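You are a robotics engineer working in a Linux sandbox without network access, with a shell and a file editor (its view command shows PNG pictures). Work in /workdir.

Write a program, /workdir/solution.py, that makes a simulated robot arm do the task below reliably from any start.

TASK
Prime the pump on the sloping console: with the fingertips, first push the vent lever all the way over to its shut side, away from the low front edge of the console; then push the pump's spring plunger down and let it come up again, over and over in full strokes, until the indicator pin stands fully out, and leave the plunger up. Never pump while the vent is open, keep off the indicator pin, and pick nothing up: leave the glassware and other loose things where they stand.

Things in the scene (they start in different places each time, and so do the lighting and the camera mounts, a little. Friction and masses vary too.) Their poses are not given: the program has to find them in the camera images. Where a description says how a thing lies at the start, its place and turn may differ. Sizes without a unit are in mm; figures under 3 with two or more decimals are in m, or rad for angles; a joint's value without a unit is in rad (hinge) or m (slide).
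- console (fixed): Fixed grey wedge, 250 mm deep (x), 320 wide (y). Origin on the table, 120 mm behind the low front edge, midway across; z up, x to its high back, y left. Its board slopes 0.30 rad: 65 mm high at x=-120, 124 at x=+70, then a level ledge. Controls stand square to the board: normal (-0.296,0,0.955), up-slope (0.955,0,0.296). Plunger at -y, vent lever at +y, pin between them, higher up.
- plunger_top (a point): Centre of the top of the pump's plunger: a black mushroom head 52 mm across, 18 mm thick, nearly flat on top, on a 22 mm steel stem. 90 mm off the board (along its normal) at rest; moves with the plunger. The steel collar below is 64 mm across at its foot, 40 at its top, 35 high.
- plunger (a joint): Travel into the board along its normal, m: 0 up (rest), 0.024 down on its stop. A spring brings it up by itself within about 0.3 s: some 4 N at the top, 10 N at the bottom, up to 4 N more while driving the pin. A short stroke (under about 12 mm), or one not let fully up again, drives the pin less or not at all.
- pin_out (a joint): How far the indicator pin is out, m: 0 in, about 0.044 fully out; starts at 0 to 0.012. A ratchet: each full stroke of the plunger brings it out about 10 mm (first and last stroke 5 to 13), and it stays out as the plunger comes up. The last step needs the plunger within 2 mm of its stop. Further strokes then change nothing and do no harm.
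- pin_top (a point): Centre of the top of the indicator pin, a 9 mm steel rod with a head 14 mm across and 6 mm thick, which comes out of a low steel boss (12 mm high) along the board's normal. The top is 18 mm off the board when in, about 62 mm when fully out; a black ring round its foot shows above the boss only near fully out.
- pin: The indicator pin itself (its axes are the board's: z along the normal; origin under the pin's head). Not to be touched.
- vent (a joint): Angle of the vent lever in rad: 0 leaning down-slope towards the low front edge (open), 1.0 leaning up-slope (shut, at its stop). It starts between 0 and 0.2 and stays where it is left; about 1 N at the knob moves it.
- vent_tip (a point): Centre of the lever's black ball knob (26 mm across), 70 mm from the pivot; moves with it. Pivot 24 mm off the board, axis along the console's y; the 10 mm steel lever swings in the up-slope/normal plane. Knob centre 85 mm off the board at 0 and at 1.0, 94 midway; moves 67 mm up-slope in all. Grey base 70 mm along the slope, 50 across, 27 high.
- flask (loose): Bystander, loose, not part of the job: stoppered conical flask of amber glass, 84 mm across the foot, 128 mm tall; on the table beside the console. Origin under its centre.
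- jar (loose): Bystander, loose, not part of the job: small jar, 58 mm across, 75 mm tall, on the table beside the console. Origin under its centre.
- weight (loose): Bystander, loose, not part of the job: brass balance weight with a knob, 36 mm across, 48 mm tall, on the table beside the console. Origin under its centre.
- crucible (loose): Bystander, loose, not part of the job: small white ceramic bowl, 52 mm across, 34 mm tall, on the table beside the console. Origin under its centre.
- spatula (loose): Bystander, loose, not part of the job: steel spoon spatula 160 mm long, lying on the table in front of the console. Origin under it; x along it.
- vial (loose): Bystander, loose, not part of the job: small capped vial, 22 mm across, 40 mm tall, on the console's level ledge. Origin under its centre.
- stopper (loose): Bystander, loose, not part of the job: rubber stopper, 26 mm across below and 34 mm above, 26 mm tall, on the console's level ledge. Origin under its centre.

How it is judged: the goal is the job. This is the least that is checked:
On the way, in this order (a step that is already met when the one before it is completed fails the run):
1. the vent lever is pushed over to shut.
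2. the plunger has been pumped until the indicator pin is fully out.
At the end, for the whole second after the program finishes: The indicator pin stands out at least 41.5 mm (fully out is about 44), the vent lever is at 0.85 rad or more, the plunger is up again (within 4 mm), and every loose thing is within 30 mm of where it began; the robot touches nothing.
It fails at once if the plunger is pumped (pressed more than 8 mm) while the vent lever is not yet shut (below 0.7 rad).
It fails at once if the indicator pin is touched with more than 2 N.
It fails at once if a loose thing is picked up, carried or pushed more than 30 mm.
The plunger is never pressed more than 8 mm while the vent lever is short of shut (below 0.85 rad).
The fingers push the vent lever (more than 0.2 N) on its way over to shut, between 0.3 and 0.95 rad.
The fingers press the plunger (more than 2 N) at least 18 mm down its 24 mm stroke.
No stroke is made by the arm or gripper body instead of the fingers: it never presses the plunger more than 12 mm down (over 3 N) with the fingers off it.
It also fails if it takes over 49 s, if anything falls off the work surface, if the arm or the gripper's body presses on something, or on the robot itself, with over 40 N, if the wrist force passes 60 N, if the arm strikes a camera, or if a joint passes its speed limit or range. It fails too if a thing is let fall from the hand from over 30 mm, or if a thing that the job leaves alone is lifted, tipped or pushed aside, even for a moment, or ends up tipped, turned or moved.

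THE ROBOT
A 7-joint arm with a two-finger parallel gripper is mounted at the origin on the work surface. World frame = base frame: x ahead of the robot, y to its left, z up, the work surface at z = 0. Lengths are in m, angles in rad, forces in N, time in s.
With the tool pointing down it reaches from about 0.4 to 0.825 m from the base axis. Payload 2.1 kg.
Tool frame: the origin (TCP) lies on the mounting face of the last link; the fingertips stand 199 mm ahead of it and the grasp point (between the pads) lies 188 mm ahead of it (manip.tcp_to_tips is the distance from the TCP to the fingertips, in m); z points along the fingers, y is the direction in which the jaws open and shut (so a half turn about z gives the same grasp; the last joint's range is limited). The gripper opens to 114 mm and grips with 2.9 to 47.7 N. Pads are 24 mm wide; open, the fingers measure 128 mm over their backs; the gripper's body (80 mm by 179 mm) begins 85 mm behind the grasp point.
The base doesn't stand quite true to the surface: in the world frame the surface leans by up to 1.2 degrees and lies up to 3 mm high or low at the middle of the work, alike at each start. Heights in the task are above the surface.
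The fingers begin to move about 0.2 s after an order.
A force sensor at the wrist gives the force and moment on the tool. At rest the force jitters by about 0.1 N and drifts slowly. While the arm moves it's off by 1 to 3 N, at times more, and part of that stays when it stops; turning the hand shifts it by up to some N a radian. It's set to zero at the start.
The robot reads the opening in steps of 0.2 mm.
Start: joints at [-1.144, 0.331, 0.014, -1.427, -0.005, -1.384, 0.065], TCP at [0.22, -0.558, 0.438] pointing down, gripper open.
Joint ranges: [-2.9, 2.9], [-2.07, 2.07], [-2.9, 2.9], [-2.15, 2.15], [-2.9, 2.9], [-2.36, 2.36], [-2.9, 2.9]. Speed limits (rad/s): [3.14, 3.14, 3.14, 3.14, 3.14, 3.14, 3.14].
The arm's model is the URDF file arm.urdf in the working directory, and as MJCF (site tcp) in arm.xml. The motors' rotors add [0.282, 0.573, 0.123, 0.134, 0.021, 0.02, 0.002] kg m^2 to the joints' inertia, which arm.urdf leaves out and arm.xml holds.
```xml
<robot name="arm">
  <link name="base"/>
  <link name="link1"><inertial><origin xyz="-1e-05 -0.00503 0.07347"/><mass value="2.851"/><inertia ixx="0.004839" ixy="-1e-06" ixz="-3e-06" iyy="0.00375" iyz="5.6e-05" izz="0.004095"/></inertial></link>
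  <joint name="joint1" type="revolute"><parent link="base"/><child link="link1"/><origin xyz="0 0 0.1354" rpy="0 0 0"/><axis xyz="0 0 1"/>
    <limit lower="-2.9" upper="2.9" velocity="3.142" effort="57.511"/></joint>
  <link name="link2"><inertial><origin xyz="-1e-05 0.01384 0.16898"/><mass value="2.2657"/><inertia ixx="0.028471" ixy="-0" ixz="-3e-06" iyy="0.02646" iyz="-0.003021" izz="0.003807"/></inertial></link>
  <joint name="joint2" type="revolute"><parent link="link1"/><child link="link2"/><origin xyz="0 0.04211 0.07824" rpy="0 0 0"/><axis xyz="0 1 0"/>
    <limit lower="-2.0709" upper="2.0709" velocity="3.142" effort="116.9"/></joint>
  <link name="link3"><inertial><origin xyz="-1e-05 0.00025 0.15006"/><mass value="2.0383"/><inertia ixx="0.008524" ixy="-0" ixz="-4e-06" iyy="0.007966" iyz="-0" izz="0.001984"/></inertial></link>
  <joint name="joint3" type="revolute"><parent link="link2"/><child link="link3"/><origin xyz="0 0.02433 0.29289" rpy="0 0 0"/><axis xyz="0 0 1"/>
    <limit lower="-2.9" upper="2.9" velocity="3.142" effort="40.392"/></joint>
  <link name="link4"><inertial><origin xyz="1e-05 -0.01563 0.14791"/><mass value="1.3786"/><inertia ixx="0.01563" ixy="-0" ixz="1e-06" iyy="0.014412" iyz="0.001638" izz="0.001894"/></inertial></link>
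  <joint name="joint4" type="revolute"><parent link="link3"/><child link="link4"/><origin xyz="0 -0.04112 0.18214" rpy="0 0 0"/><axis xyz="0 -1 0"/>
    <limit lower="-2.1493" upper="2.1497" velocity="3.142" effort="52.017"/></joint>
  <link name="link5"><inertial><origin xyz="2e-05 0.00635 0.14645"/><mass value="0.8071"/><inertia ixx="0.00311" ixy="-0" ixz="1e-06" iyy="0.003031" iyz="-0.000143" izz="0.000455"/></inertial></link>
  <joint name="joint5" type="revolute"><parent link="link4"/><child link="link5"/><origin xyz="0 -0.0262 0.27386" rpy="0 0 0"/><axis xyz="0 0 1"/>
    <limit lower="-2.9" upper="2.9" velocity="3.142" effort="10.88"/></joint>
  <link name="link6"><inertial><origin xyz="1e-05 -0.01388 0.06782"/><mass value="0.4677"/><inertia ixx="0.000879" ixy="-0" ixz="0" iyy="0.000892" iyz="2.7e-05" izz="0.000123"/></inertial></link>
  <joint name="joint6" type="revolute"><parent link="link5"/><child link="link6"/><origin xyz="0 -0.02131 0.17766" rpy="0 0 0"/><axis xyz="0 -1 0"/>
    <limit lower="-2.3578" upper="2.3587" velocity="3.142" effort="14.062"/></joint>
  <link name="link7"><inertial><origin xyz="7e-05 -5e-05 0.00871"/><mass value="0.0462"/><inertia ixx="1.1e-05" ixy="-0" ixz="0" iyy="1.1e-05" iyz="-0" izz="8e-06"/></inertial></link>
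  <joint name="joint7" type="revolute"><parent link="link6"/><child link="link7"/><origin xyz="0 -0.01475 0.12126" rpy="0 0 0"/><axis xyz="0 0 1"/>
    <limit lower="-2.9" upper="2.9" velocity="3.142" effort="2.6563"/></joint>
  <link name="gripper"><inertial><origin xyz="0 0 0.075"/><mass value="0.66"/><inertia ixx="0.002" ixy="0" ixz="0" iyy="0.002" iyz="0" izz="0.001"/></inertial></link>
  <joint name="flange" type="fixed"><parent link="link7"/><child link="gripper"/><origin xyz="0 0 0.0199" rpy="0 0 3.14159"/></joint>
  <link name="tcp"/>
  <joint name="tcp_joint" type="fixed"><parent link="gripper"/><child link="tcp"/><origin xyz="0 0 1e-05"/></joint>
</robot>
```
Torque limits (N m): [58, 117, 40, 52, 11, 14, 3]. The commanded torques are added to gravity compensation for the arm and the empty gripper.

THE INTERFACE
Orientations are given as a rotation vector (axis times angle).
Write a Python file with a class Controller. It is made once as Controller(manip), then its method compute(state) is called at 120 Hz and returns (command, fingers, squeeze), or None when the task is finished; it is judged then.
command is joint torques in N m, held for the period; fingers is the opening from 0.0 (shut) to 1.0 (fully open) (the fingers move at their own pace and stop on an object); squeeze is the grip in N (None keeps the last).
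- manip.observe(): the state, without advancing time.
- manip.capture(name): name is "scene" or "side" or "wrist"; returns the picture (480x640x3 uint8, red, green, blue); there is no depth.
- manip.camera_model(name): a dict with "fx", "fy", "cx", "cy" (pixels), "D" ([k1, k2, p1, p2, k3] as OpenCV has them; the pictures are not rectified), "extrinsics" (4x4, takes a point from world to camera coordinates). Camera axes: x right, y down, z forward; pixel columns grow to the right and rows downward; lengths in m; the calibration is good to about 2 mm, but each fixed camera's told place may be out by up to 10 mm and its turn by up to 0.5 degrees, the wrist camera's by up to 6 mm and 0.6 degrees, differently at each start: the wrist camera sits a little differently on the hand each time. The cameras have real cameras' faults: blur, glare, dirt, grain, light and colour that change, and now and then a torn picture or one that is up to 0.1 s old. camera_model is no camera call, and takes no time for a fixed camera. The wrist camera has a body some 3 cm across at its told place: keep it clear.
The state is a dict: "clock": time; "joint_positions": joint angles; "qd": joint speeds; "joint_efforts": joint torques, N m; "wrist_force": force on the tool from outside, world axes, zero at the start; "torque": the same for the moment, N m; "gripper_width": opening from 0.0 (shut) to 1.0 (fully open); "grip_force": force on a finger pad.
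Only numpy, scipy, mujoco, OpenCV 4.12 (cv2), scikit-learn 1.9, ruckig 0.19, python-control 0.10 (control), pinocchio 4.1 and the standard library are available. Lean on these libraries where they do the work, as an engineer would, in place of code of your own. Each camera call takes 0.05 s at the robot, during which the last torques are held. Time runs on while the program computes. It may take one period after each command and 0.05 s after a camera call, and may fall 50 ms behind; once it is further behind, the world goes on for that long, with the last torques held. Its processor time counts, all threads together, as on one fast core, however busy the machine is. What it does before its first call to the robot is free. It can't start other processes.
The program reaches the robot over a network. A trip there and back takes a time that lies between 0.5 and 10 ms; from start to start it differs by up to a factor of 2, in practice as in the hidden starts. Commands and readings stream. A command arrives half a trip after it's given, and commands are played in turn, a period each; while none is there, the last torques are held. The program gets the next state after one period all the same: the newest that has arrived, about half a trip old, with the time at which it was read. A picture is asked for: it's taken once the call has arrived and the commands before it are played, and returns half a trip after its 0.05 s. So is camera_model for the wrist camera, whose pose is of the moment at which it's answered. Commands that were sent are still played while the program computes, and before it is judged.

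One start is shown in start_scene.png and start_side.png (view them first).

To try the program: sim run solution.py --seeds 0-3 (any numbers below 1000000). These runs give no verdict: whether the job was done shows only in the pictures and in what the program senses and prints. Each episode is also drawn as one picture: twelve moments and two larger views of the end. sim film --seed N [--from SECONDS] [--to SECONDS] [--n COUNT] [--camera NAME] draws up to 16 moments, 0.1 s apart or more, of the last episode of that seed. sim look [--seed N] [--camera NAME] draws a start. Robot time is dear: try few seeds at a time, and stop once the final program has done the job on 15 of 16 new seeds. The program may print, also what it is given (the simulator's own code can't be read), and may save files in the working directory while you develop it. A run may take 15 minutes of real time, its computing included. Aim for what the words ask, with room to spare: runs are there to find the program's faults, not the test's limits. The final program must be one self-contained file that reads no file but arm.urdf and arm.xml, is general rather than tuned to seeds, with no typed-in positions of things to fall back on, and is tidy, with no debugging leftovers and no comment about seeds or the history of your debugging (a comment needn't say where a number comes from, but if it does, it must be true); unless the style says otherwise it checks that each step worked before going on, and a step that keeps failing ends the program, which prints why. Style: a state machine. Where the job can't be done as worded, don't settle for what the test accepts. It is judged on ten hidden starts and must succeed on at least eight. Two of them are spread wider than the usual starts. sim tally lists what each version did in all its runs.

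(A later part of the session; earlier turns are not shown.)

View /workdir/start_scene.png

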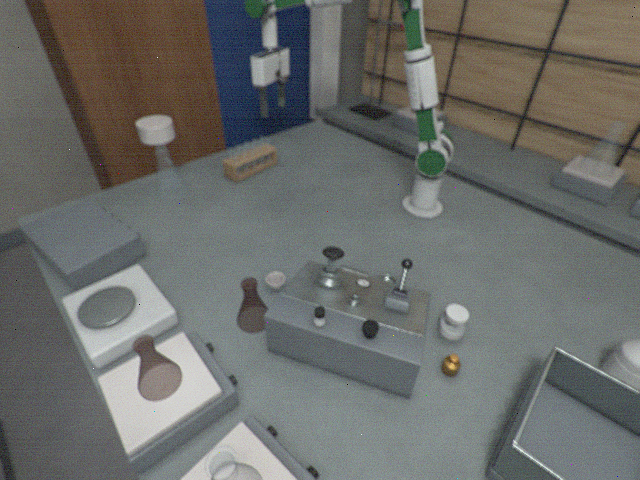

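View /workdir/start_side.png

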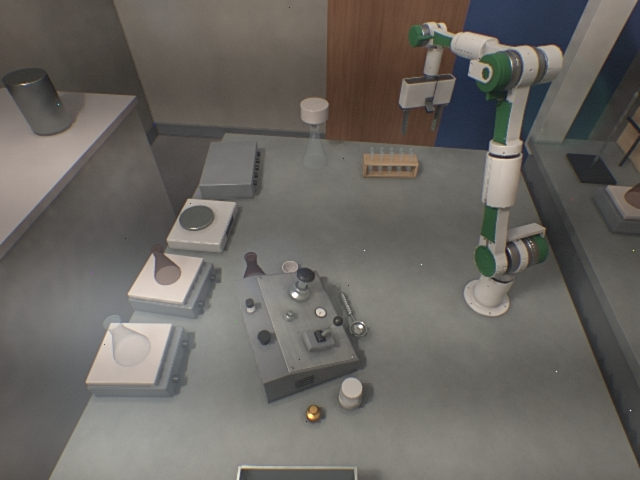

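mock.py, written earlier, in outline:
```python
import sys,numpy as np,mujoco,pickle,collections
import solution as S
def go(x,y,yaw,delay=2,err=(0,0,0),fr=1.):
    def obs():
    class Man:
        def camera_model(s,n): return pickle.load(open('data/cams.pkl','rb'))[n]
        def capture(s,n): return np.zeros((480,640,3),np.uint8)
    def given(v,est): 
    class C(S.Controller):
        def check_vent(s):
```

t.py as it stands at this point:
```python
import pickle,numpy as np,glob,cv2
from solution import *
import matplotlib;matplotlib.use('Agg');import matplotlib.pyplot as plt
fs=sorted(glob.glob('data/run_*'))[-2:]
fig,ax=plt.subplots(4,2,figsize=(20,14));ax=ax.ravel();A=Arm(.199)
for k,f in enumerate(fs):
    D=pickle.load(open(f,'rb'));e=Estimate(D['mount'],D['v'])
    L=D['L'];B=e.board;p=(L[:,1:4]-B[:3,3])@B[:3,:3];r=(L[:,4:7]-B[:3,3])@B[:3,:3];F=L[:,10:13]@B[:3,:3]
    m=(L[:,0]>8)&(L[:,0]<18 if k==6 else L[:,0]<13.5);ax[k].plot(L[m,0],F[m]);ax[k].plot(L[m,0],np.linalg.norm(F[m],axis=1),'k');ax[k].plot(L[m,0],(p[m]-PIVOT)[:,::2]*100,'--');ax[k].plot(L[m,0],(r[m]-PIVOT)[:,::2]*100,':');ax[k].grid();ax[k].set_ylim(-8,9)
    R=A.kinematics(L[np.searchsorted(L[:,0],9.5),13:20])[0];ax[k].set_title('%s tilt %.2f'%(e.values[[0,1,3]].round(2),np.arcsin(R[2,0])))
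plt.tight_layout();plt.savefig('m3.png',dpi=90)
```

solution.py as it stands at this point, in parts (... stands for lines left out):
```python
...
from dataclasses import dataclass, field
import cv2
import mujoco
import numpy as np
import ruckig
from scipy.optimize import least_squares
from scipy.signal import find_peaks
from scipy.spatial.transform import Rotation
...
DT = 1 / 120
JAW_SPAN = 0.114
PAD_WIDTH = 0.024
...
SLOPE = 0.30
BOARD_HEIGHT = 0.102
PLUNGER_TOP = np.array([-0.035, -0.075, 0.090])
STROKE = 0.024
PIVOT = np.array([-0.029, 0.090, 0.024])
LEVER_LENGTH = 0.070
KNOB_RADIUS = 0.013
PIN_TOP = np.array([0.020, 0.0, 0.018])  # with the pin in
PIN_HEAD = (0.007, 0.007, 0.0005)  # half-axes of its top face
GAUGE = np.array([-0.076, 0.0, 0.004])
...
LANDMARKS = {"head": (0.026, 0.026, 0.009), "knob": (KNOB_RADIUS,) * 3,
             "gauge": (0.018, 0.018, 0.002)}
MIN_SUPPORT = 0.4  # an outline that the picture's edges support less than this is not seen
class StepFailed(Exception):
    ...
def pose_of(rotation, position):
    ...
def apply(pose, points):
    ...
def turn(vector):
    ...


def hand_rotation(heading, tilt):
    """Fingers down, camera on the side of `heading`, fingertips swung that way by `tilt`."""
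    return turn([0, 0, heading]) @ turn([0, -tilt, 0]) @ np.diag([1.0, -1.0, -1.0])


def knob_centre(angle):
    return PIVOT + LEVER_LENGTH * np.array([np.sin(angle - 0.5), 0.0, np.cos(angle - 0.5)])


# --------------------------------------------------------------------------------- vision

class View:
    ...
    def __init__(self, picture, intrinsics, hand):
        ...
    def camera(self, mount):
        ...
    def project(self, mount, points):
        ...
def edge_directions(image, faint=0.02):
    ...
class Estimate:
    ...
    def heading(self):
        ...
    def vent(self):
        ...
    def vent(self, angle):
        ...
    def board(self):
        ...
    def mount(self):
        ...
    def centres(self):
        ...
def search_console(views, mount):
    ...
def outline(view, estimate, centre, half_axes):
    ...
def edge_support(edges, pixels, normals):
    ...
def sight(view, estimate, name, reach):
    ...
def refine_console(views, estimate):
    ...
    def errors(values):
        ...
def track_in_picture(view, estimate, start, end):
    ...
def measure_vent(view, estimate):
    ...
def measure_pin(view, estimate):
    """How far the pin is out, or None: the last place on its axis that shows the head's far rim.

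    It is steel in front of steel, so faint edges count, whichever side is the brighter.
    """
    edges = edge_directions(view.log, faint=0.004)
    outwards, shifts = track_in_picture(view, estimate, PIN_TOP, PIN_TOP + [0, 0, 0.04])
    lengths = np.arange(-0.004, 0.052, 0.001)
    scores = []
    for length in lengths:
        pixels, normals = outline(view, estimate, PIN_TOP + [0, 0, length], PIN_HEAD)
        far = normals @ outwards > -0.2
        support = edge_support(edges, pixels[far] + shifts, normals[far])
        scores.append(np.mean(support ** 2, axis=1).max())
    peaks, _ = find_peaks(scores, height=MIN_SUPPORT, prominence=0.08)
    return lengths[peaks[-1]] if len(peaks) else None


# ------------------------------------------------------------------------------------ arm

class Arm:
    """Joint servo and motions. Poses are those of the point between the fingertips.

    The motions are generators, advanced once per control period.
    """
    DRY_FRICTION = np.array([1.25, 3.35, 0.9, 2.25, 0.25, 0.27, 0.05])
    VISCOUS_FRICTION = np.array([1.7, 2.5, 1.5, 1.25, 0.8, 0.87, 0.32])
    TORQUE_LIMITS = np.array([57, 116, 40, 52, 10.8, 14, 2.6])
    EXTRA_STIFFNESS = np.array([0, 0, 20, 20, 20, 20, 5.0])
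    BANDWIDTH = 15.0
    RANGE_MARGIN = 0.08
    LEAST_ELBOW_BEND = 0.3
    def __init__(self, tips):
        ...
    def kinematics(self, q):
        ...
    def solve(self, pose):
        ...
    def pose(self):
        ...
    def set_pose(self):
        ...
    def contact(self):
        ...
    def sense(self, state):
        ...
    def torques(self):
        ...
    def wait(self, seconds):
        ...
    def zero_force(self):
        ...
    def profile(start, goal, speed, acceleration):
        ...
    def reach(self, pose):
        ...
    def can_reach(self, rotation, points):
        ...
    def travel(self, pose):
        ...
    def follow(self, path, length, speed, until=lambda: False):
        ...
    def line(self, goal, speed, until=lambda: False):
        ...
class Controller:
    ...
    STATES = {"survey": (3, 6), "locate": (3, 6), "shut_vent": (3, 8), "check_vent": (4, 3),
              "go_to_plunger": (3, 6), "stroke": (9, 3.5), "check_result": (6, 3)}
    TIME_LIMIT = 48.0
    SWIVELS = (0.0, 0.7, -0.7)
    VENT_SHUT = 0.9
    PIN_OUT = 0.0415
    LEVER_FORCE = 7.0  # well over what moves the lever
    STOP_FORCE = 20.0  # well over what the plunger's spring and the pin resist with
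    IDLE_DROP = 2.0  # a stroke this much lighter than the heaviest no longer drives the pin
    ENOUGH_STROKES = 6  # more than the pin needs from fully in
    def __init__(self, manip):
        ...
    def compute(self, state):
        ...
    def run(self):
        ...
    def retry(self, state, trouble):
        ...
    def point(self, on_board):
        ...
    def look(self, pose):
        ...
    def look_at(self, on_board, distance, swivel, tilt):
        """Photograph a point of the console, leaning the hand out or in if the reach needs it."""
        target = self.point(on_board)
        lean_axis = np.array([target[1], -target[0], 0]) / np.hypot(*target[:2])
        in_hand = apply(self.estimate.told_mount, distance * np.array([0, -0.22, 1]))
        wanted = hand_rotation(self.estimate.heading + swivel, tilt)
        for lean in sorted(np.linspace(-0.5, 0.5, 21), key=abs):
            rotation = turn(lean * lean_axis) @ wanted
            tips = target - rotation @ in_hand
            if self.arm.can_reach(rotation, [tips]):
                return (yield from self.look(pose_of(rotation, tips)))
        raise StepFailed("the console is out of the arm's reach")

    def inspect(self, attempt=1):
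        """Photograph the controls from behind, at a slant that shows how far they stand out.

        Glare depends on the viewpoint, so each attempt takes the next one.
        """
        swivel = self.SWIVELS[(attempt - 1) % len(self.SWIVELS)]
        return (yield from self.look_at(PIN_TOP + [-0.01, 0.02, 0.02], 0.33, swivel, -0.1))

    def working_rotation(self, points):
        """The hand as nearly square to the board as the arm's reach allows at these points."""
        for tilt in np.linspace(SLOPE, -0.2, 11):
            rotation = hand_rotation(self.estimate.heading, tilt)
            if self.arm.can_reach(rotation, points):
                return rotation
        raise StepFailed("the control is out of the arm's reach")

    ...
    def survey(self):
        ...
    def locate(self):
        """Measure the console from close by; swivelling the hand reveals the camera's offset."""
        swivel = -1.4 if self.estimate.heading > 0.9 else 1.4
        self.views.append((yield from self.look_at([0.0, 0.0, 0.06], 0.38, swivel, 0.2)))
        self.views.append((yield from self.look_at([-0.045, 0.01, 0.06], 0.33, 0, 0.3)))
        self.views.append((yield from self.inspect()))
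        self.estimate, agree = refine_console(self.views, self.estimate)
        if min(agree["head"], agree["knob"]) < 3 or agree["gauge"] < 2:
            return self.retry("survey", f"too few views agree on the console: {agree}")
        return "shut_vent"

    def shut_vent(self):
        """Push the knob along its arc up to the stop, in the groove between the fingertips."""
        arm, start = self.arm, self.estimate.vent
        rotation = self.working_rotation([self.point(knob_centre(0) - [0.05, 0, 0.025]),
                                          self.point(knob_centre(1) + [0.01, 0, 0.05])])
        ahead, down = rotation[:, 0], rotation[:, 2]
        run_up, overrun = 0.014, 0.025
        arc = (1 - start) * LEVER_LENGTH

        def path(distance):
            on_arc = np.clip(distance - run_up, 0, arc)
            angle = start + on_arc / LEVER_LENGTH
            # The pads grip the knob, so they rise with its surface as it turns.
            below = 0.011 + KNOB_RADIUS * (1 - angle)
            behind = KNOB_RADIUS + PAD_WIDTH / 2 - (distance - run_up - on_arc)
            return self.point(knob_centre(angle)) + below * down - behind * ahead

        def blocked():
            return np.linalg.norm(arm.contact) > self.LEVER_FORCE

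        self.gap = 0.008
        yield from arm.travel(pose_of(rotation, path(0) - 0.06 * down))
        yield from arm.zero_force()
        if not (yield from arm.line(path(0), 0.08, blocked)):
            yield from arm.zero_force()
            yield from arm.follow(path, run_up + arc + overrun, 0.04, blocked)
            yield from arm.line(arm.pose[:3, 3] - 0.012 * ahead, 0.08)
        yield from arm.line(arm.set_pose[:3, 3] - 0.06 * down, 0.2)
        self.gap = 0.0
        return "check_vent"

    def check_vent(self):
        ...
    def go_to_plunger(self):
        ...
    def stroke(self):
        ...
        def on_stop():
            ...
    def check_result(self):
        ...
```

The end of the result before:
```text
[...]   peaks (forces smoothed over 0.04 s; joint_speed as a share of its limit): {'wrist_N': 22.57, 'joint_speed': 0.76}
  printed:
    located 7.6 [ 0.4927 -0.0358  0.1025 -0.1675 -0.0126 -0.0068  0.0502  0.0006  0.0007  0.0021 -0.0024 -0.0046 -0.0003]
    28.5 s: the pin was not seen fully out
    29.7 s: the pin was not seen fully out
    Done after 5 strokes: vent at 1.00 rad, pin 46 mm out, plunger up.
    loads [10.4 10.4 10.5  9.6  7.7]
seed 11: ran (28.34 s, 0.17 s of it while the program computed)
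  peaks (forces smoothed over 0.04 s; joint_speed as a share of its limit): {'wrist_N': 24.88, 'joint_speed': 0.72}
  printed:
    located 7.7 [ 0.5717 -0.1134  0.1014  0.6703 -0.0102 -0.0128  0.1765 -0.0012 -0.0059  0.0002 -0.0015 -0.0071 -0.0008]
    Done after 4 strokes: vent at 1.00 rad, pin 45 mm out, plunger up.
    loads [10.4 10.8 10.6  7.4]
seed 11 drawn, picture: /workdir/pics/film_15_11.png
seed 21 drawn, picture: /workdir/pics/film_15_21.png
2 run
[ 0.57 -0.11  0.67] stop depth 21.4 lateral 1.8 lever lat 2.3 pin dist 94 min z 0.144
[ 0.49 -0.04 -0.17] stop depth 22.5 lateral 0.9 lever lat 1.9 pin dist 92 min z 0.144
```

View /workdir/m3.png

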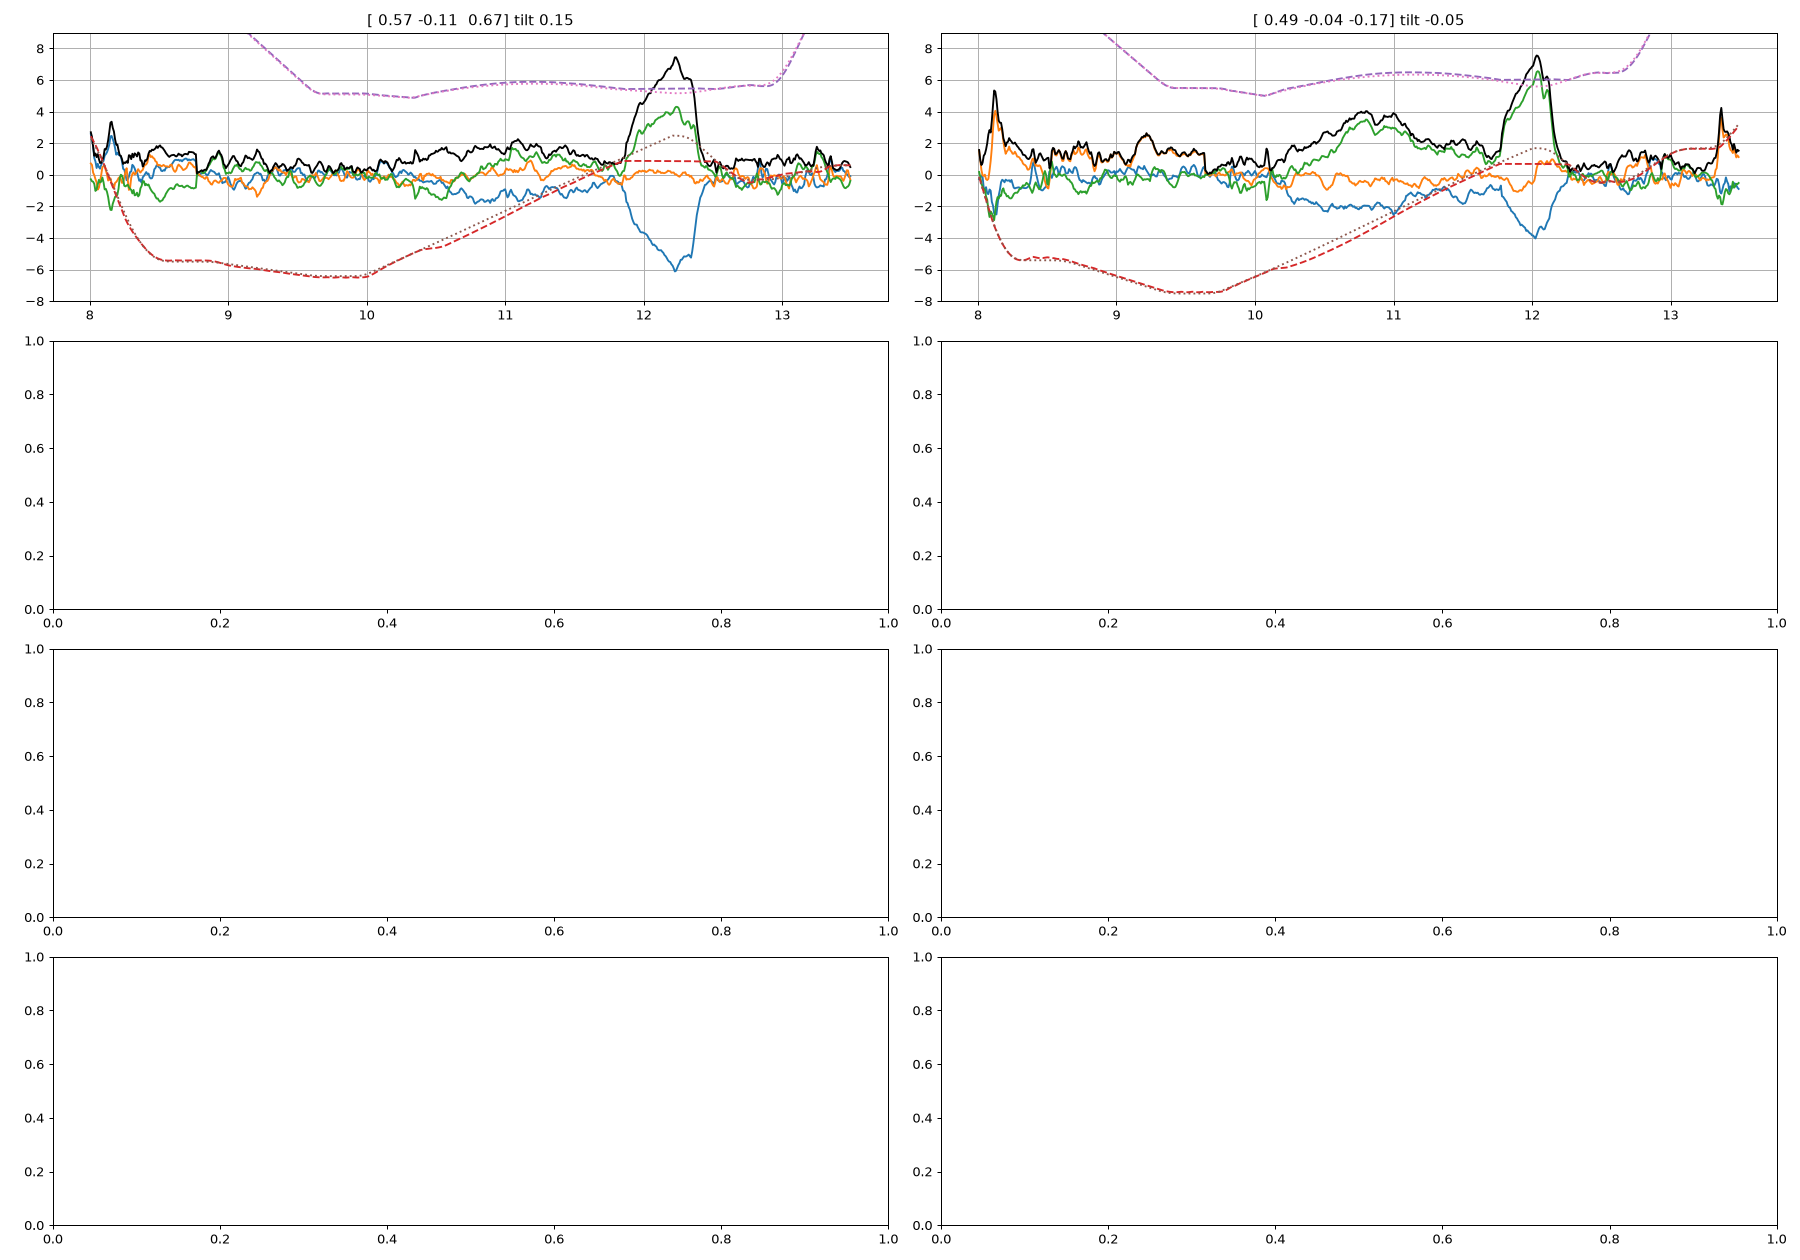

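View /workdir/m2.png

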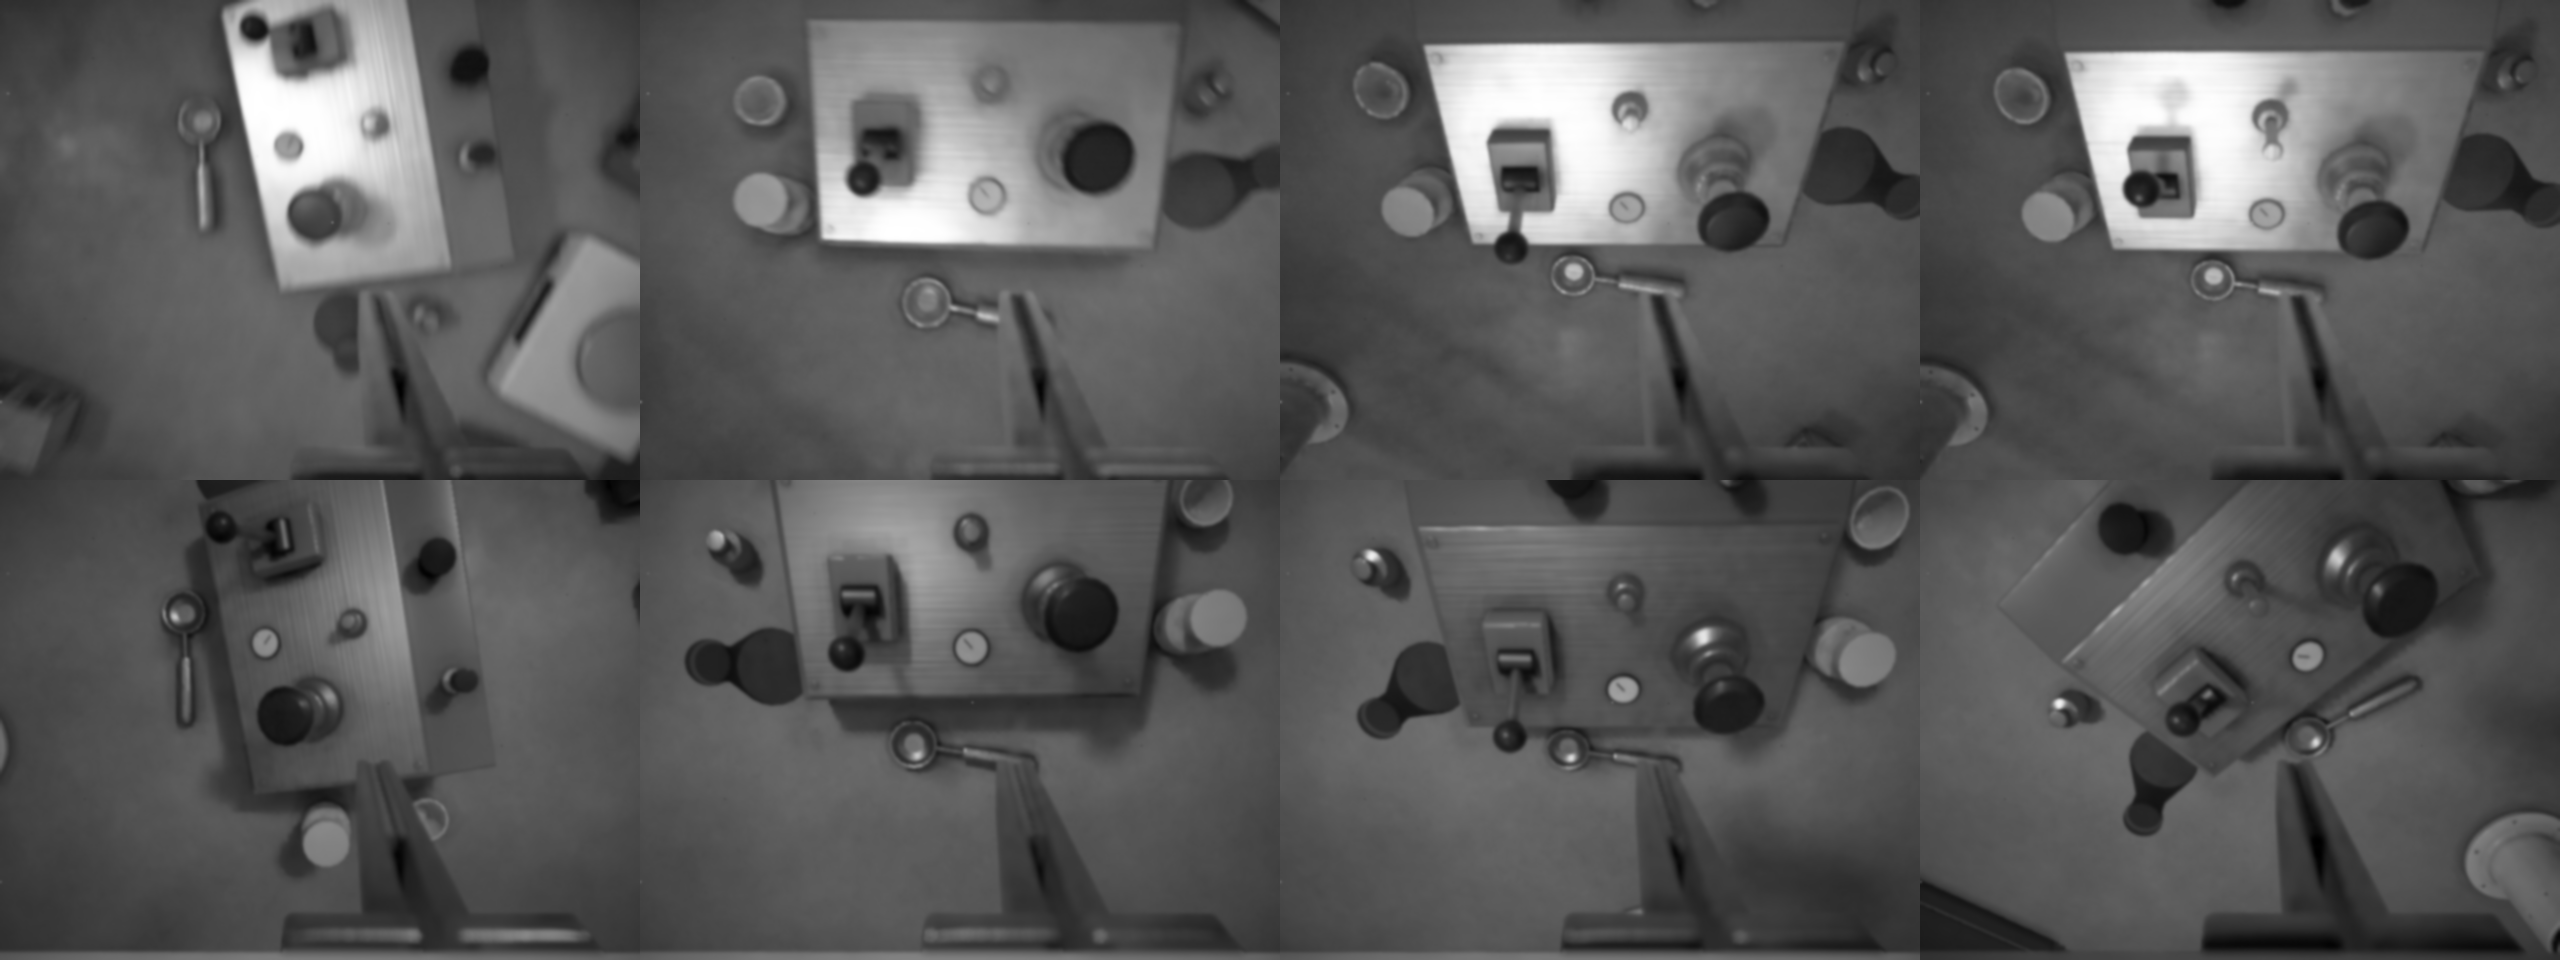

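```bash
cd /workdir; cat > t.py <<'E'
import pickle,numpy as np,glob,cv2
from solution import *
import solution as S
import matplotlib;matplotlib.use('Agg');import matplotlib.pyplot as plt
fs=sorted(glob.glob('data/run_*'))
for f in fs:
    D=pickle.load(open(f,'rb'));e=Estimate(D['mount'],D['E'][0]);L=D['L'];B=e.board;p=(L[:,1:4]-B[:3,3])@B[:3,:3]
    sp=np.linalg.norm(np.gradient(L[:,4:7],axis=0),axis=1)*120;m=(sp>.21)&(L[:,0]<9.5)
    print('fast moves: tip to knob centre %.0f'%(1e3*np.linalg.norm(p[m]-knob_centre(e.vent),axis=1).min()),'to head %.0f'%(1e3*np.linalg.norm(p[sp>.21]-PLUNGER_TOP,axis=1).min()))
D=pickle.load(open(fs[-1],'rb'));e=Estimate(D['mount'],D['v'])
fig,ax=plt.subplots(2,3,figsize=(15,9));fp=S.find_peaks
for j,(t,im,h) in enumerate(D['P'][-3:]):
    v=View(im,D['K'],h);v.log=np.log(im.astype(np.float32)+12)
    def g(s,**k): ax[0,j].plot(np.arange(len(s))-4,s);return fp(s,**k)
    S.find_peaks=g;print(measure_pin(v,e));a=ax[1,j]
    p,n=outline(v,e,PIN_TOP+[0,0,.044],PIN_HEAD);c=p.mean(0).astype(int);a.imshow(im[c[1]-60:c[1]+30,c[0]-45:c[0]+45].astype(float),cmap='gray');a.plot(*(p-c+[45,60]).T,'r.',ms=1)
plt.tight_layout();plt.savefig('m3.png',dpi=90)
E
python t.py
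```

View /workdir/m3.png

```text
fast moves: tip to knob centre 65 to head 56
fast moves: tip to knob centre 53 to head 140
fast moves: tip to knob centre 53 to head 66
fast moves: tip to knob centre 63 to head 54
fast moves: tip to knob centre 63 to head 54
fast moves: tip to knob centre 56 to head 71
fast moves: tip to knob centre 63 to head 61
fast moves: tip to knob centre 59 to head 58
fast moves: tip to knob centre 55 to head 63
0.038000000000000006
0.038000000000000006
0.046
```

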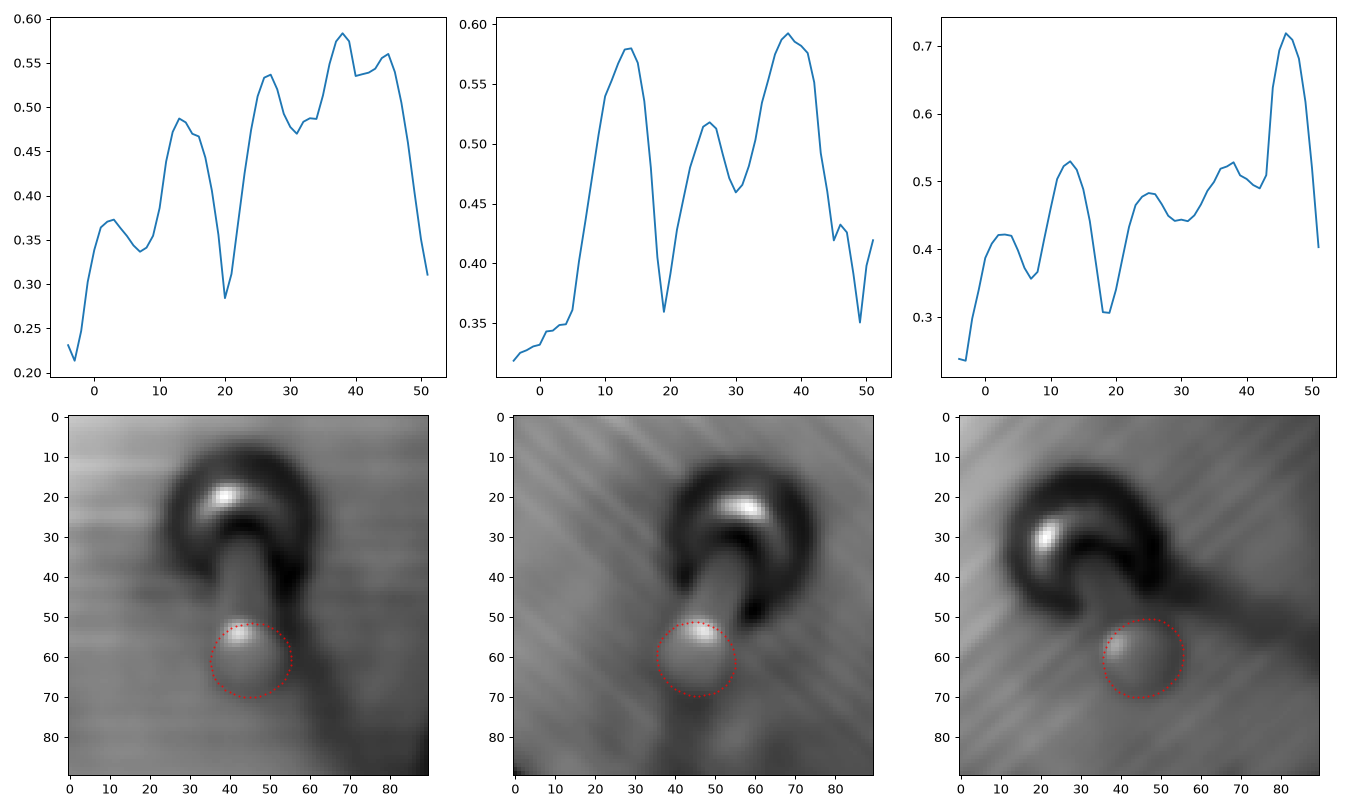

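```bash
cd /workdir; python - <<'E'
s=open('solution.py').read()
def rep(a,b):
    global s
    assert s.count(a)==1,a
    s=s.replace(a,b)
rep('[0.0, 0.0, 0.06], 0.38, swivel, 0.2)','[-0.01, 0.02, 0.06], 0.38, swivel, 0.1)')
rep('0.33, 0, 0.3)','0.33, 0, 0.2)')
rep('0.33, swivel, -0.1)','0.33, swivel, -0.3)')
rep('prominence=0.08','prominence=0.05')
rep('swivel = -1.4 if self.estimate.heading > 0.9 else 1.4','swivel = -1.4 if self.estimate.heading > 0.9 else 1.4  # within the last joint\'s range')
open('solution.py','w').write(s)
E
cat > sweep.py <<'E'
import mock,numpy as np,itertools
from multiprocessing import Pool
import io,contextlib
def f(a):
    r,b,y=a;o=io.StringIO()
    with contextlib.redirect_stdout(o): L=mock.go(r*np.cos(b),r*np.sin(b),b+y)
    return a,o.getvalue().replace('\n',' | '),L[:,7].min().round(3)
with Pool(4) as p:
    for r in p.map(f,list(itertools.product((.46,.49,.62,.78),(-.4,.45),(-.9,0,.7)))): print(r)
E
python sweep.py
```

```text
((0.46, -0.4, -0.9), 'vent 1.0000289837836283 14.24999999999516 | T 31.008333333313253 Fmax 25.28091602731981 | ', np.float64(0.137))
((0.46, -0.4, 0), 'vent 1.0000351856694296 14.03333333332869 | T 31.30833333331298 Fmax 24.35571766174483 | ', np.float64(0.152))
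((0.46, -0.4, 0.7), "Gave up in state 'shut_vent': the control is out of the arm's reach | T 7.266666666667396 Fmax 0.1976622848410998 | ", np.float64(0.238))
((0.46, 0.45, -0.9), 'vent 1.0000289608802593 14.041666666662016 | T 30.79999999998011 Fmax 24.189662554641444 | ', np.float64(0.137))
((0.46, 0.45, 0), 'vent 1.0000351954289657 14.03333333332869 | T 31.299999999979654 Fmax 27.42811101243902 | ', np.float64(0.152))
((0.46, 0.45, 0.7), "Gave up in state 'shut_vent': the control is out of the arm's reach | T 6.850000000000664 Fmax 0.21430416013447776 | ", np.float64(0.238))
((0.49, -0.4, -0.9), 'vent 1.000029370460595 14.14999999999525 | T 31.34999999997961 Fmax 24.88835950950568 | ', np.float64(0.137))
((0.49, -0.4, 0), 'vent 1.0000326136512583 14.19166666666188 | T 31.866666666645806 Fmax 29.56957078830038 | ', np.float64(0.15))
((0.49, -0.4, 0.7), "Gave up in state 'shut_vent': the control is out of the arm's reach | T 7.27500000000073 Fmax 0.18706064865590816 | ", np.float64(0.238))
((0.49, 0.45, -0.9), 'vent 1.000029470971588 13.924999999995455 | T 31.158333333313116 Fmax 24.880182963708286 | ', np.float64(0.137))
((0.49, 0.45, 0), 'vent 1.0000324667859062 14.183333333328553 | T 31.833333333312503 Fmax 24.274460873919885 | ', np.float64(0.15))
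((0.49, 0.45, 0.7), "Gave up in state 'shut_vent': the control is out of the arm's reach | T 6.800000000000656 Fmax 0.18564348304228195 | ", np.float64(0.238))
((0.62, -0.4, -0.9), 'vent 1.0000305312600224 13.91666666666213 | T 32.416666666645305 Fmax 23.32620183818902 | ', np.float64(0.137))
((0.62, -0.4, 0), 'vent 1.000023998104511 14.958333333327849 | T 33.49999999997765 Fmax 23.342923233831133 | ', np.float64(0.139))
((0.62, -0.4, 0.7), 'vent 1.0000245160671104 14.783333333328008 | T 33.14999999997797 Fmax 25.83707613196345 | ', np.float64(0.139))
((0.62, 0.45, -0.9), 'vent 1.000030554619414 13.683333333329008 | T 32.16666666664553 Fmax 24.15181733789821 | ', np.float64(0.137))
((0.62, 0.45, 0), 'vent 1.0000239909918833 14.958333333327849 | T 33.50833333331098 Fmax 23.375538266274464 | ', np.float64(0.139))
((0.62, 0.45, 0.7), 'vent 1.0000244745760616 14.108333333328622 | T 32.48333333331191 Fmax 22.873700950254026 | ', np.float64(0.139))
((0.78, -0.4, -0.9), 'vent 1.0000284473574192 14.383333333328371 | T 33.64166666664419 Fmax 24.690601106094125 | ', np.float64(0.137))
((0.78, -0.4, 0), 'vent 1.0000217398167541 15.433333333327417 | T 34.37499999997686 Fmax 24.864204467917883 | ', np.float64(0.137))
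((0.78, -0.4, 0.7), 'vent 1.0000201733560317 15.491666666660697 | T 34.3249999999769 Fmax 22.350678832668684 | ', np.float64(0.137))
((0.78, 0.45, -0.9), 'vent 1.0000284892501523 14.233333333328508 | T 33.474999999977676 Fmax 22.65622311366651 | ', np.float64(0.137))
((0.78, 0.45, 0), 'vent 1.0000216710093752 15.42499999999409 | T 34.38333333331018 Fmax 24.725230126174285 | ', np.float64(0.137))
((0.78, 0.45, 0.7), 'vent 1.0000201278684187 14.949999999994523 | T 33.7749999999774 Fmax 25.037033719037755 | ', np.float64(0.137))
```

```bash
cd /workdir; python - <<'E'
s=open('solution.py').read()
def rep(a,b):
    global s
    assert s.count(a)==1,a
    s=s.replace(a,b)
rep('''def knob_centre(angle):''','''def leaned(rotation, place, angle):
    """A hand rotation with the fingertips, at `place`, swung away from the base by `angle`."""
    return turn(angle * np.array([place[1], -place[0], 0]) / np.hypot(*place[:2])) @ rotation


def knob_centre(angle):''')
rep('''        lean_axis = np.array([target[1], -target[0], 0]) / np.hypot(*target[:2])
''','')
rep('turn(lean * lean_axis) @ wanted','leaned(wanted, target, lean)')
rep('''        for tilt in np.linspace(SLOPE, -0.2, 11):
            rotation = hand_rotation(self.estimate.heading, tilt)
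''','''        for tilt in np.linspace(SLOPE, -0.35, 14):
            rotation = hand_rotation(self.estimate.heading, max(tilt, 0))
            rotation = leaned(rotation, points[0], min(tilt, 0))
''')
rep('knob_centre(0) - [0.05, 0, 0.025]','knob_centre(0) - [0.045, 0, 0.025]')
rep('RANGE_MARGIN = 0.08','RANGE_MARGIN = 0.06')
open('solution.py','w').write(s)
E
sed -i 's/(.46,.49,.62,.78),(-.4,.45),(-.9,0,.7)/(.44,.49,.55),(0.1,),(-.9,0,.5,.9)/' sweep.py; python sweep.py
```

```text
((0.44, 0.1, -0.9), 'vent 1.0000286821391562 14.108333333328622 | T 30.749999999980155 Fmax 24.610025880038496 | ', np.float64(0.137))
((0.44, 0.1, 0), 'vent 1.0000351609336704 14.024999999995364 | T 31.099999999979836 Fmax 24.49682224226734 | ', np.float64(0.152))
((0.44, 0.1, 0.5), 'vent 1.0000366222125312 13.833333333328872 | T 31.574999999979404 Fmax 28.417269797043915 | ', np.float64(0.155))
((0.44, 0.1, 0.9), 'vent 1.0000367980936573 13.42499999999591 | T 31.666666666645988 Fmax 22.65515124016796 | ', np.float64(0.153))
((0.49, 0.1, -0.9), 'vent 1.0000293675600522 13.91666666666213 | T 31.316666666646306 Fmax 28.904345080790556 | ', np.float64(0.137))
((0.49, 0.1, 0), 'vent 1.0000315911614732 14.241666666661834 | T 31.941666666645737 Fmax 24.80062926300233 | ', np.float64(0.148))
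((0.49, 0.1, 0.5), 'vent 1.0000331398103202 14.074999999995319 | T 32.15833333331221 Fmax 23.372982974013603 | ', np.float64(0.152))
((0.49, 0.1, 0.9), 'vent 1.0000330029764384 13.533333333329145 | T 31.791666666645874 Fmax 22.891127489311113 | ', np.float64(0.149))
((0.55, 0.1, -0.9), 'vent 1.0000303583013688 13.75833333332894 | T 31.966666666645715 Fmax 23.798720894713398 | ', np.float64(0.137))
((0.55, 0.1, 0), 'vent 1.0000281470940937 14.54166666666156 | T 32.89166666664487 Fmax 24.18686807066963 | ', np.float64(0.144))
((0.55, 0.1, 0.5), 'vent 1.0000289727247742 14.433333333328326 | T 32.6416666666451 Fmax 23.323636098400648 | ', np.float64(0.147))
((0.55, 0.1, 0.9), 'vent 1.0000291033140942 13.65833333332903 | T 31.87499999997913 Fmax 22.393834468090258 | ', np.float64(0.145))
```

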